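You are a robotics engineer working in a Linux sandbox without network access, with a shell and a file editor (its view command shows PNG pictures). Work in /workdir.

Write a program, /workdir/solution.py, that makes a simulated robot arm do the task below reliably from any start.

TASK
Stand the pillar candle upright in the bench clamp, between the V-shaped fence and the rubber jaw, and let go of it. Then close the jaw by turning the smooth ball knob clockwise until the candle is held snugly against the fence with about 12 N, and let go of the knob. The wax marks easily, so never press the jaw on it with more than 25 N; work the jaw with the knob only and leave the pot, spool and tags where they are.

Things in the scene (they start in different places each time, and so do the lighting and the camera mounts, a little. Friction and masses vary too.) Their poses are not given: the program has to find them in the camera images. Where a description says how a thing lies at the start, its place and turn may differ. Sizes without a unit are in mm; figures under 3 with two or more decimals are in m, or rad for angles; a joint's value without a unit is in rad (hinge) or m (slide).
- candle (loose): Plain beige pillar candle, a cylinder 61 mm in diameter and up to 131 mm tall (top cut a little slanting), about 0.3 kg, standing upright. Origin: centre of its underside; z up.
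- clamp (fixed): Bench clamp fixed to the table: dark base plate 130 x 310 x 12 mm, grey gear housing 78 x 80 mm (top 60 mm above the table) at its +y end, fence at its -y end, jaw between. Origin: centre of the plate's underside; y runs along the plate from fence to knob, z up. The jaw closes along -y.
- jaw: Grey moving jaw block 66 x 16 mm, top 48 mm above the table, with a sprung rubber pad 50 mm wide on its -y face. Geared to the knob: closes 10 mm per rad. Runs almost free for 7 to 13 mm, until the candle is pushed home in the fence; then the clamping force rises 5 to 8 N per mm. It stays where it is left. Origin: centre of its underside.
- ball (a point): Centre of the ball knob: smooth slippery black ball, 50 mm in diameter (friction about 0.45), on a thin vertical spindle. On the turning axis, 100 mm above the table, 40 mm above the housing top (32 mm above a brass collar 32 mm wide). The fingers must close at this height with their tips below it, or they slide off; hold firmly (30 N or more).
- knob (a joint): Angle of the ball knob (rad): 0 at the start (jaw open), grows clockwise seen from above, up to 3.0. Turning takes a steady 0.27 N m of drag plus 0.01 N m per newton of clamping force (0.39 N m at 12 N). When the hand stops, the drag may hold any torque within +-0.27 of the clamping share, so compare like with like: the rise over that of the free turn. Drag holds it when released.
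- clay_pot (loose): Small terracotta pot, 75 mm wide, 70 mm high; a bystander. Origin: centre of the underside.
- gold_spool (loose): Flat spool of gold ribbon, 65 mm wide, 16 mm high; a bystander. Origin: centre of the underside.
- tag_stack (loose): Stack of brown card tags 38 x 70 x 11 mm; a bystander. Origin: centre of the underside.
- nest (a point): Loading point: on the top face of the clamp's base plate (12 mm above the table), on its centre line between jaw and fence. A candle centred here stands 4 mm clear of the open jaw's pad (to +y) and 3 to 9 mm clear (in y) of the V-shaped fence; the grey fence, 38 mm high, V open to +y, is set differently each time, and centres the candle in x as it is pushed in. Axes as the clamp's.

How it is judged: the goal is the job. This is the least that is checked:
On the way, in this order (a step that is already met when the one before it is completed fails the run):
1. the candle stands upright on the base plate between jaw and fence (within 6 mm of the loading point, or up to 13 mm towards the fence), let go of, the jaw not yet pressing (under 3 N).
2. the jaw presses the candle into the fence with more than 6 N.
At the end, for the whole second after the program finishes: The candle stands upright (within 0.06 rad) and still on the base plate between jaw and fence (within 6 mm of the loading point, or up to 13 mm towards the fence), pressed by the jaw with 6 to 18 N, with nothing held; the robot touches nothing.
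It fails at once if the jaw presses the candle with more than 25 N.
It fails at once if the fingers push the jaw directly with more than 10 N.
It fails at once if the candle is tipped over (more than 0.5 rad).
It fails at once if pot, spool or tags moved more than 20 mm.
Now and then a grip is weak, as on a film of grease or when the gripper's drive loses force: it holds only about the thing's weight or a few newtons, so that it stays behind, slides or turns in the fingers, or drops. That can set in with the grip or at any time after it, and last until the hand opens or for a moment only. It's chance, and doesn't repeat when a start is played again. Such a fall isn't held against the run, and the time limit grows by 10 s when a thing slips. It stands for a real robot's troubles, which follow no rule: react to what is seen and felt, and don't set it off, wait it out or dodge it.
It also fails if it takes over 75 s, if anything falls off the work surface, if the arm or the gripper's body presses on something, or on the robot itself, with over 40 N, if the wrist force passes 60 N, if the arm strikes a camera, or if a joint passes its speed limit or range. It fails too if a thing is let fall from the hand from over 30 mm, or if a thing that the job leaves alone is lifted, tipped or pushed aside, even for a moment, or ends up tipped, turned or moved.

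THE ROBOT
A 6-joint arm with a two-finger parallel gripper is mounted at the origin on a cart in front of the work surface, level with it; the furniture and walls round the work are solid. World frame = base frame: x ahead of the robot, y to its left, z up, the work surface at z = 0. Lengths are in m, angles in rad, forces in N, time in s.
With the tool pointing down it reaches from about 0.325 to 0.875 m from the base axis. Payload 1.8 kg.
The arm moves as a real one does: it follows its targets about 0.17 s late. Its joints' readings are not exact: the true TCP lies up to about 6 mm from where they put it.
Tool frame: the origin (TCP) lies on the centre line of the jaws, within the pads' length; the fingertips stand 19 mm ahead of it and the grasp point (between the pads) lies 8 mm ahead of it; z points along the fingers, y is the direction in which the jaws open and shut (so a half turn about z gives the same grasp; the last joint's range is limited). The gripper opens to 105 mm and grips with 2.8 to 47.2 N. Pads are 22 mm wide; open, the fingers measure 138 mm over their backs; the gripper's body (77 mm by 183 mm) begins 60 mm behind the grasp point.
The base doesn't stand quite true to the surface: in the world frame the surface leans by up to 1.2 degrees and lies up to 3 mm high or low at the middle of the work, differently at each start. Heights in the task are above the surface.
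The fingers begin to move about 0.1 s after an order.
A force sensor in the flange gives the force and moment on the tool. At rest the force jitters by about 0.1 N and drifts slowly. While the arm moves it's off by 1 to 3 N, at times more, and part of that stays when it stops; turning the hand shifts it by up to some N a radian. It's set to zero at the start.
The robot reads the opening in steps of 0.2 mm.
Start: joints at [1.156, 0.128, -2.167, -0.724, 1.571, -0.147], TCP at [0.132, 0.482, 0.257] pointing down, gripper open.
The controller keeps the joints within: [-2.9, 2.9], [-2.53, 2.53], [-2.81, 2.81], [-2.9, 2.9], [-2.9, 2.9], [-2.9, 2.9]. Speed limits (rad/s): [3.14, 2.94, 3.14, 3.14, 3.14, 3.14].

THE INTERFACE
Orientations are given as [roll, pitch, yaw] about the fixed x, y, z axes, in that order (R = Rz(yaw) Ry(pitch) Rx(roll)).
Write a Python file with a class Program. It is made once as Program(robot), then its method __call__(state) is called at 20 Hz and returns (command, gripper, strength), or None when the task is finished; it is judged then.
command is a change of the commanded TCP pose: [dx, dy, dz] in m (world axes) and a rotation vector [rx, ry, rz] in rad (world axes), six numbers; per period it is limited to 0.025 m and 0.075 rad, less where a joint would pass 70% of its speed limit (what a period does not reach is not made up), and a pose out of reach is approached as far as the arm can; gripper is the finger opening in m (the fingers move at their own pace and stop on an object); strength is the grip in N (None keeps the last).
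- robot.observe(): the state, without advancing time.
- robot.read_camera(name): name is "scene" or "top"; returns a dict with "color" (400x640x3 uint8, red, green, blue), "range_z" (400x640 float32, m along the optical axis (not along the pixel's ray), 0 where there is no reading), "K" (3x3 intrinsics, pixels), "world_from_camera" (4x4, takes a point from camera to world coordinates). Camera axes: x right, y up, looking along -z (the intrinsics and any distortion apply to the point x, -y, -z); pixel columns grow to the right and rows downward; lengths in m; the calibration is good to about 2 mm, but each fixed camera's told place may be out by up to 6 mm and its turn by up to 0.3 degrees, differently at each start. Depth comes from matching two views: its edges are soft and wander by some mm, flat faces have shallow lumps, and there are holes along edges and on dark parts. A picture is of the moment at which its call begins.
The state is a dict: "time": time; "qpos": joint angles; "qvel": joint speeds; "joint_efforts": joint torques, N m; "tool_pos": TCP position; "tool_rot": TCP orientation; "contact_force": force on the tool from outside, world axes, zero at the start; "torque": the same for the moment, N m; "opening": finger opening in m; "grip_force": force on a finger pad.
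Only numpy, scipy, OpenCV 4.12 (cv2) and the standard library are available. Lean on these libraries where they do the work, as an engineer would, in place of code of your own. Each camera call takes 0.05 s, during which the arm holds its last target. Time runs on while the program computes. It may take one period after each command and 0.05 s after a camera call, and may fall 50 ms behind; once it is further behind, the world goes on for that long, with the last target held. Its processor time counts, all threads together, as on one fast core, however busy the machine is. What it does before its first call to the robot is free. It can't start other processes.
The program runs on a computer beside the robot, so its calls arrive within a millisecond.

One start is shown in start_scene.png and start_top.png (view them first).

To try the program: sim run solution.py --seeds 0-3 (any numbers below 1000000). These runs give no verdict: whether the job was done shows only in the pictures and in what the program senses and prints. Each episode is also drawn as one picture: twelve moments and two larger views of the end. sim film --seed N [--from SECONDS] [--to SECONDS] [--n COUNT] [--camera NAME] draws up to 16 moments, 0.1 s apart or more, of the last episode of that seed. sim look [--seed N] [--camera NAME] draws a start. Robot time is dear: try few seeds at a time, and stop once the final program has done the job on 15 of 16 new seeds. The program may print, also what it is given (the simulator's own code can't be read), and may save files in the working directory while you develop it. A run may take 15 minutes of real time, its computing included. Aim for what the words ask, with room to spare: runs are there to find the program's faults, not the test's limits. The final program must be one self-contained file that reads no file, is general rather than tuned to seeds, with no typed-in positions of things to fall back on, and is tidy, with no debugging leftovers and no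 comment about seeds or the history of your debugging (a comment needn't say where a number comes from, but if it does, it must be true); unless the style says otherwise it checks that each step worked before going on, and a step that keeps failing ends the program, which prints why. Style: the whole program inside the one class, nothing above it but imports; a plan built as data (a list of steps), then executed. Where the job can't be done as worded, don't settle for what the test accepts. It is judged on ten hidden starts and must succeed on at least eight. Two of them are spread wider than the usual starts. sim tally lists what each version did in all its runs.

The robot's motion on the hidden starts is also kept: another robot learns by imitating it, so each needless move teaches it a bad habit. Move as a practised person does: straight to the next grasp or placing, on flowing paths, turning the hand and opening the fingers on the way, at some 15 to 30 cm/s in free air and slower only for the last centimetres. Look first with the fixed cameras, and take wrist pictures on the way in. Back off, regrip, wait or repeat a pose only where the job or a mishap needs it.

View /workdir/start_scene.png

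View /workdir/start_top.png

```bash
cd /workdir; ls -la; sim --help; sim run --help; sim look --help; sim film --help; nproc; python3 -c "import matplotlib; print(matplotlib.__version__)"
```

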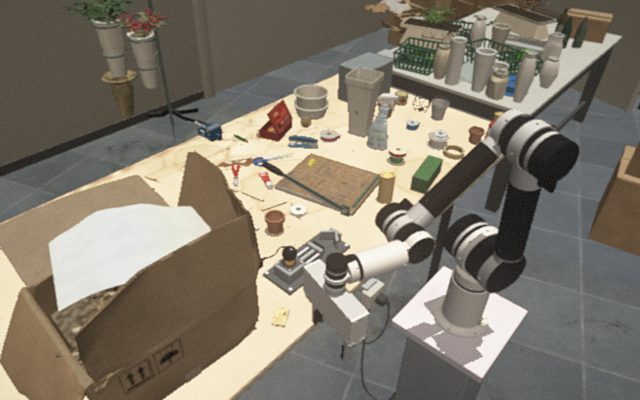

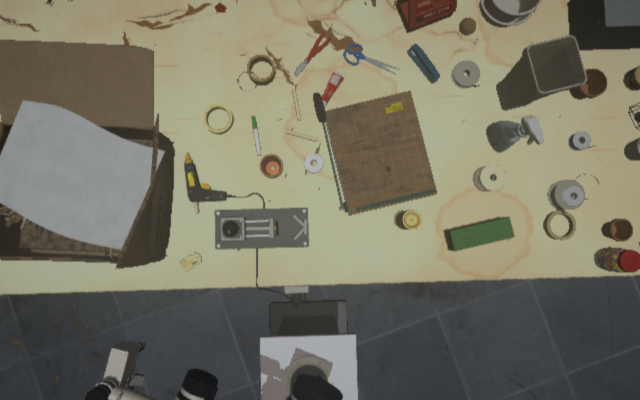

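```text
total 756
drwxr-xr-x  3 agent agent   4096 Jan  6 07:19 .
drwxr-xr-x 23 root  root    4096 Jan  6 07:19 ..
drwxr-xr-x  2 agent agent   4096 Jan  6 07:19 pics
-rw-r--r--  1 agent agent 455329 Jan  1  1970 start_scene.png
-rw-r--r--  1 agent agent 301817 Jan  1  1970 start_top.png
usage: sim [-h] {run,look,film,tally} ...

positional arguments:
  {run,look,film,tally}

options:
  -h, --help            show this help message and exit
usage: sim run [-h] [--seeds SEEDS] [--film] program

positional arguments:
  program

options:
  -h, --help     show this help message and exit
  --seeds SEEDS
  --film
usage: sim look [-h] [--seed SEED] [--camera CAMERA]

options:
  -h, --help       show this help message and exit
  --seed SEED
  --camera CAMERA
usage: sim film [-h] [--seed SEED] [--from START] [--to STOP] [--n N]
                [--camera CAMERA]

options:
  -h, --help       show this help message and exit
  --seed SEED
  --from START
  --to STOP
  --n N
  --camera CAMERA
4
Traceback (most recent call last):
  File "<string>", line 1, in <module>
    import matplotlib; print(matplotlib.__version__)
    ^^^^^^^^^^^^^^^^^
ModuleNotFoundError: No module named 'matplotlib'
```

```bash
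cd /workdir; mkdir -p data; cat > cap.py <<'E'
import numpy as np, pickle, os, time
class Program:
    def __init__(s, robot):
        s.r=robot
    def __call__(s, st):
        d={'st':st}
        for n in ('top','scene'):
            d[n]=[s.r.read_camera(n) for _ in range(3)]
        k=len(os.listdir('/workdir/data'))
        fn='/workdir/data/%d.pkl'%time.time_ns()
        pickle.dump(d,open(fn,'wb'))
        print(fn, st, d['top'][0]['K'], d['top'][0]['world_from_camera'],d['scene'][0]['K'], d['scene'][0]['world_from_camera'])
        return None
E
sim run cap.py --seeds 0-7; ls data pics
```

```text
seed 0: ran (1.6 s)
  peaks (forces smoothed over 0.04 s; joint_speed as a share of its limit): {'wrist_N': 0.01, 'joint_speed': 0.0}
  printed:
    /workdir/data/1799220011456831109.pkl {'time': 0.0, 'qpos': array([ 1.15628635,  0.12880147, -2.16786199, -0.72373641,  1.57080455,
           -0.14673917]), 'qvel': array([ 1.88793849e-03, -1.13616207e-03, -3.56649976e-03, -1.81955986e-03,
           -2.84453373e-03,  5.10007068e-05]), 'joint_efforts': array([ 1.28555030e-02, -2.55350377e+01,  1.91857816e+01, -3.33310803e+00,
           -1.75044642e-02,  1.98497145e-02]), 'tool_pos': array([0.1320858 , 0.48170252, 0.25659778]), 'tool_rot': array([-3.14127298e+00,  2.10662478e-03,  1.30302585e+00]), 'contact_force': array([0., 0., 0.]), 'torque': array([-6.93017145e-05, -9.75097264e-04,  5.89846476e-04]), 'grip_force': 0.0, 'opening': 0.105324} [[480.73633765   0.         310.57521322]
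     [  0.         480.73633765 201.12221564]
     [  0.           0.           1.        ]] [[ 0.00268159  0.99783324 -0.06573908  0.49312705]
     [-0.99994915  0.00203656 -0.00987716 -0.01815312]
     [-0.00972188  0.06576222  0.99778796  1.60314138]
     [ 0.          0.          0.          1.        ]] [[483.9902184    0.         317.94412847]
     [  0.         483.9902184  204.37894379]
     [  0.           0.           1.        ]] [[-0.801844    0.35827361 -0.47821149 -0.27691356]
     [-0.59692962 -0.51625925  0.61412655  1.03716273]
     [-0.02685577  0.77789229  0.62782351  1.17645455]
     [ 0.          0.          0.          1.        ]]
seed 1: ran (1.6 s)
  peaks (forces smoothed over 0.04 s; joint_speed as a share of its limit): {'wrist_N': 0.01, 'joint_speed': 0.0}
  printed:
    /workdir/data/1799220011533660314.pkl {'time': 0.0, 'qpos': array([ 1.15631388,  0.12880216, -2.16789861, -0.72375378,  1.57081418,
           -0.14669124]), 'qvel': array([-6.35273935e-04,  7.90867880e-04, -2.85447870e-03, -9.35516609e-06,
            3.90781667e-03,  2.94418245e-03]), 'joint_efforts': array([ -0.24755363, -25.02928583,  19.4364091 ,  -3.33923076,
             0.02855087,   0.0459167 ]), 'tool_pos': array([0.13206612, 0.48169628, 0.25658473]), 'tool_rot': array([-3.14126064e+00,  2.12496037e-03,  1.30300546e+00]), 'contact_force': array([0., 0., 0.]), 'torque': array([0.01130193, 0.00753419, 0.00425869]), 'grip_force': 0.0, 'opening': 0.105324} [[480.73633765   0.         310.57521322]
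     [  0.         480.73633765 201.12221564]
     [  0.           0.           1.        ]] [[-0.01921827  0.99941762 -0.02819728  0.51878611]
     [-0.99979852 -0.01904686  0.00633483 -0.00924958]
     [ 0.00579407  0.02831334  0.9995823   1.59698602]
     [ 0.          0.          0.          1.        ]] [[483.9902184    0.         317.94412847]
     [  0.         483.9902184  204.37894379]
     [  0.           0.           1.        ]] [[-0.77895626  0.39921754 -0.48358298 -0.24176253]
     [-0.62700941 -0.48442624  0.61007411  1.0698573 ]
     [ 0.009292    0.77843213  0.62766001  1.17681197]
     [ 0.          0.          0.          1.        ]]
seed 2: ran (1.6 s)
  peaks (forces smoothed over 0.04 s; joint_speed as a share of its limit): {'wrist_N': 0.01, 'joint_speed': 0.0}
  printed:
    /workdir/data/1799220011421551774.pkl {'time': 0.0, 'qpos': array([ 1.1563259 ,  0.12882208, -2.16787283, -0.72373818,  1.5707889 ,
           -0.14667693]), 'qvel': array([-0.00124435, -0.00152423,  0.0033221 ,  0.00167989,  0.00206914,
           -0.00302472]), 'joint_efforts': array([ 7.90145658e-02, -2.57731139e+01,  1.91308281e+01, -3.33018046e+00,
           -1.09309628e-02, -3.55060312e-02]), 'tool_pos': array([0.13206775, 0.48170236, 0.25658315]), 'tool_rot': array([-3.14128425e+00,  2.13829383e-03,  1.30300317e+00]), 'contact_force': array([0., 0., 0.]), 'torque': array([-0.0001735 ,  0.00164192,  0.00123816]), 'grip_force': 0.0, 'opening': 0.105324} [[480.73633765   0.         310.57521322]
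     [  0.         480.73633765 201.12221564]
     [  0.           0.           1.        ]] [[-0.02937428  0.99727014 -0.0677453   0.47290299]
     [-0.99939574 -0.03056164 -0.0165573  -0.04106145]
     [-0.01858251  0.06721801  0.99756525  1.62359225]
     [ 0.          0.          0.          1.        ]] [[483.9902184    0.         317.94412847]
     [  0.         483.9902184  204.37894379]
     [  0.           0.           1.        ]] [[-0.7822774   0.38581675 -0.489068   -0.28612591]
     [-0.6228494  -0.49709431  0.60411578  1.03357601]
     [-0.01003494  0.77720183  0.62917137  1.18131399]
     [ 0.          0.          0.          1.        ]]
seed 3: ran (1.6 s)
  peaks (forces smoothed over 0.04 s; joint_speed as a share of its limit): {'wrist_N': 0.01, 'joint_speed': 0.0}
  printed:
    /workdir/data/1799220011514822471.pkl {'time': 0.0, 'qpos': array([ 1.1562979 ,  0.12881807, -2.16789125, -0.72373985,  1.57082412,
           -0.14670101]), 'qvel': array([-0.00164497,  0.00189079,  0.00031231,  0.001692  , -0.00077183,
           -0.00194852]), 'joint_efforts': array([ 3.36355512e-01, -1.69174904e+01,  1.91298902e+01, -3.27526211e+00,
            2.80610816e-02, -6.76659934e-03]), 'tool_pos': array([0.132072  , 0.48169491, 0.2565773 ]), 'tool_rot': array([-3.14124750e+00,  2.14573546e-03,  1.30299925e+00]), 'contact_force': array([0., 0., 0.]), 'torque': array([-0.00889738,  0.00139358,  0.0067827 ]), 'grip_force': 0.0, 'opening': 0.105324} [[480.73633765   0.         310.57521322]
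     [  0.         480.73633765 201.12221564]
     [  0.           0.           1.        ]] [[-0.01240763  0.99737825 -0.07129291  0.46175272]
     [-0.99988861 -0.01296715 -0.00739071 -0.02826342]
     [-0.0082958   0.07119326  0.99742804  1.61515559]
     [ 0.          0.          0.          1.        ]] [[483.9902184    0.         317.94412847]
     [  0.         483.9902184  204.37894379]
     [  0.           0.           1.        ]] [[-7.72306743e-01  3.88866337e-01 -5.02319885e-01 -2.95617265e-01]
     [-6.35249675e-01 -4.73239755e-01  6.10329407e-01  1.05484269e+00]
     [-3.81178162e-04  7.90460060e-01  6.12513468e-01  1.16112480e+00]
     [ 0.00000000e+00  0.00000000e+00  0.00000000e+00  1.00000000e+00]]
seed 4: ran (1.6 s)
  peaks (forces smoothed over 0.04 s; joint_speed as a share of its limit): {'wrist_N': 0.01, 'joint_speed': 0.0}
  printed:
    /workdir/data/1799220018367307772.pkl {'time': 0.0, 'qpos': array([ 1.15631485,  0.12880267, -2.16789248, -0.72372515,  1.57081528,
           -0.14670233]), 'qvel': array([-0.00054048,  0.00081293, -0.00074843, -0.00223566, -0.00171058,
            0.00035199]), 'joint_efforts': array([ -0.1788469 , -25.1036166 ,  19.40405006,  -3.32838688,
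            -0.06106871,  -0.02701961]), 'tool_pos': array([0.13206418, 0.48169361, 0.25658137]), 'tool_rot': array([-3.14125616e+00,  2.14756155e-03,  1.30301752e+00]), 'contact_force': array([0., 0., 0.]), 'torque': array([ 0.00157833, -0.002952  ,  0.01381389]), 'grip_force': 0.0, 'opening': 0.105324} [[480.73633765   0.         310.57521322]
     [  0.         480.73633765 201.12221564]
     [  0.           0.           1.        ]] [[-0.03283884  0.99789423 -0.05593494  0.51326257]
     [-0.99941873 -0.03227337  0.01098315 -0.00716787]
     [ 0.00915481  0.0562631   0.998374    1.59632474]
     [ 0.          0.          0.          1.        ]] [[483.9902184    0.         317.94412847]
     [  0.         483.9902184  204.37894379]
     [  0.           0.           1.        ]] [[-0.78285144  0.40164287 -0.47521219 -0.25194766]
     [-0.62193948 -0.48265779  0.61663015  1.07657746]
     [ 0.01830024  0.77828303  0.6276469   1.19498425]
     [ 0.          0.          0.          1.        ]]
seed 5: ran (1.6 s)
  peaks (forces smoothed over 0.04 s; joint_speed as a share of its limit): {'wrist_N': 0.01, 'joint_speed': 0.0}
  printed:
    /workdir/data/1799220018422621571.pkl {'time': 0.0, 'qpos': array([ 1.15631243,  0.12880437, -2.16788149, -0.72376754,  1.57081794,
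           -0.1467247 ]), 'qvel': array([ 0.0009972 ,  0.00410305, -0.00176848, -0.00279456,  0.00110948,
           -0.00023404]), 'joint_efforts': array([ 2.35690725e-03, -1.70213969e+01,  1.25487968e+01, -3.28653364e+00,
           -7.24207611e-02,  2.29979991e-02]), 'tool_pos': array([0.13207005, 0.48170527, 0.25659403]), 'tool_rot': array([-3.14126104e+00,  2.09603388e-03,  1.30303745e+00]), 'contact_force': array([0., 0., 0.]), 'torque': array([-0.01329436, -0.00467577, -0.00113419]), 'grip_force': 0.0, 'opening': 0.105324} [[480.73633765   0.         310.57521322]
     [  0.         480.73633765 201.12221564]
     [  0.           0.           1.        ]] [[-0.01987356  0.99715132 -0.07276189  0.46956158]
     [-0.99968707 -0.02092443 -0.01370875 -0.04048361]
     [-0.0151922   0.07246668  0.99725512  1.62149897]
     [ 0.          0.          0.          1.        ]] [[483.9902184    0.         317.94412847]
     [  0.         483.9902184  204.37894379]
     [  0.           0.           1.        ]] [[-0.78124627  0.37174238 -0.50145973 -0.26998459]
     [-0.62391575 -0.49022434  0.60861255  1.05771085]
     [-0.01958069  0.78834491  0.61492186  1.1810402 ]
     [ 0.          0.          0.          1.        ]]
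seed 6: ran (1.6 s)
  peaks (forces smoothed over 0.04 s; joint_speed as a share of its limit): {'wrist_N': 0.01, 'joint_speed': 0.0}
  printed:
    /workdir/data/1799220018544570999.pkl {'time': 0.0, 'qpos': array([ 1.15629285,  0.12878541, -2.16789402, -0.72374764,  1.57078849,
           -0.14668025]), 'qvel': array([-0.00190914,  0.00329795,  0.00071976, -0.00130547, -0.00125626,
            0.00100288]), 'joint_efforts': array([-2.49275088e-01, -2.52806169e+01,  1.93413257e+01, -3.27764249e+00,
            2.59340589e-02,  2.19930583e-02]), 'tool_pos': array([0.13208129, 0.48169239, 0.25659379]), 'tool_rot': array([-3.14128829e+00,  2.11368138e-03,  1.30297343e+00]), 'contact_force': array([0., 0., 0.]), 'torque': array([ 0.00164433, -0.0088968 ,  0.00613467]), 'grip_force': 0.0, 'opening': 0.105324} [[480.73633765   0.         310.57521322]
     [  0.         480.73633765 201.12221564]
     [  0.           0.           1.        ]] [[ 0.02382089  0.99857535 -0.04774766  0.49990438]
     [-0.99969854  0.02350903 -0.00708245 -0.03698374]
     [-0.00594986  0.04790197  0.99883432  1.62705908]
     [ 0.          0.          0.          1.        ]] [[483.9902184    0.         317.94412847]
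     [  0.         483.9902184  204.37894379]
     [  0.           0.           1.        ]] [[-0.79410584  0.37484411 -0.4784222  -0.24253651]
     [-0.60771366 -0.50129195  0.61594682  1.07390241]
     [-0.00894516  0.77987068  0.62587675  1.2050833 ]
     [ 0.          0.          0.          1.        ]]
seed 7: ran (1.6 s)
  peaks (forces smoothed over 0.04 s; joint_speed as a share of its limit): {'wrist_N': 0.01, 'joint_speed': 0.0}
  printed:
    /workdir/data/1799220019309894516.pkl {'time': 0.0, 'qpos': array([ 1.15628504,  0.12882682, -2.16788395, -0.72377438,  1.57081014,
           -0.1467191 ]), 'qvel': array([-1.67293821e-03,  9.66029373e-05, -1.28327288e-04,  3.23656778e-04,
            3.10495850e-03, -2.47903292e-03]), 'joint_efforts': array([  0.17037628, -16.94432597,  19.0285899 ,  -3.21348386,
            -0.04479224,  -0.06845238]), 'tool_pos': array([0.1320846 , 0.48170093, 0.25658323]), 'tool_rot': array([-3.14126613e+00,  2.11505760e-03,  1.30300447e+00]), 'contact_force': array([0., 0., 0.]), 'torque': array([ 0.01048421, -0.00365435, -0.00968011]), 'grip_force': 0.0, 'opening': 0.105324} [[480.73633765   0.         310.57521322]
     [  0.         480.73633765 201.12221564]
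     [  0.           0.           1.        ]] [[-0.01591055  0.99804678 -0.06041095  0.47874063]
     [-0.99985322 -0.01549709  0.00730653 -0.02794141]
     [ 0.00635606  0.06051834  0.99814685  1.59312426]
     [ 0.          0.          0.          1.        ]] [[483.9902184    0.         317.94412847]
     [  0.         483.9902184  204.37894379]
     [  0.           0.           1.        ]] [[-0.78291602  0.36117728 -0.50655057 -0.30215636]
     [-0.62152531 -0.4898969   0.61131605  1.03795606]
     [-0.02736408  0.79344313  0.60802895  1.1690861 ]
     [ 0.          0.          0.          1.        ]]
8 run
data:
1799220011421551774.pkl
1799220011456831109.pkl
1799220011514822471.pkl
1799220011533660314.pkl
1799220018367307772.pkl
1799220018422621571.pkl
1799220018544570999.pkl
1799220019309894516.pkl

pics:
```

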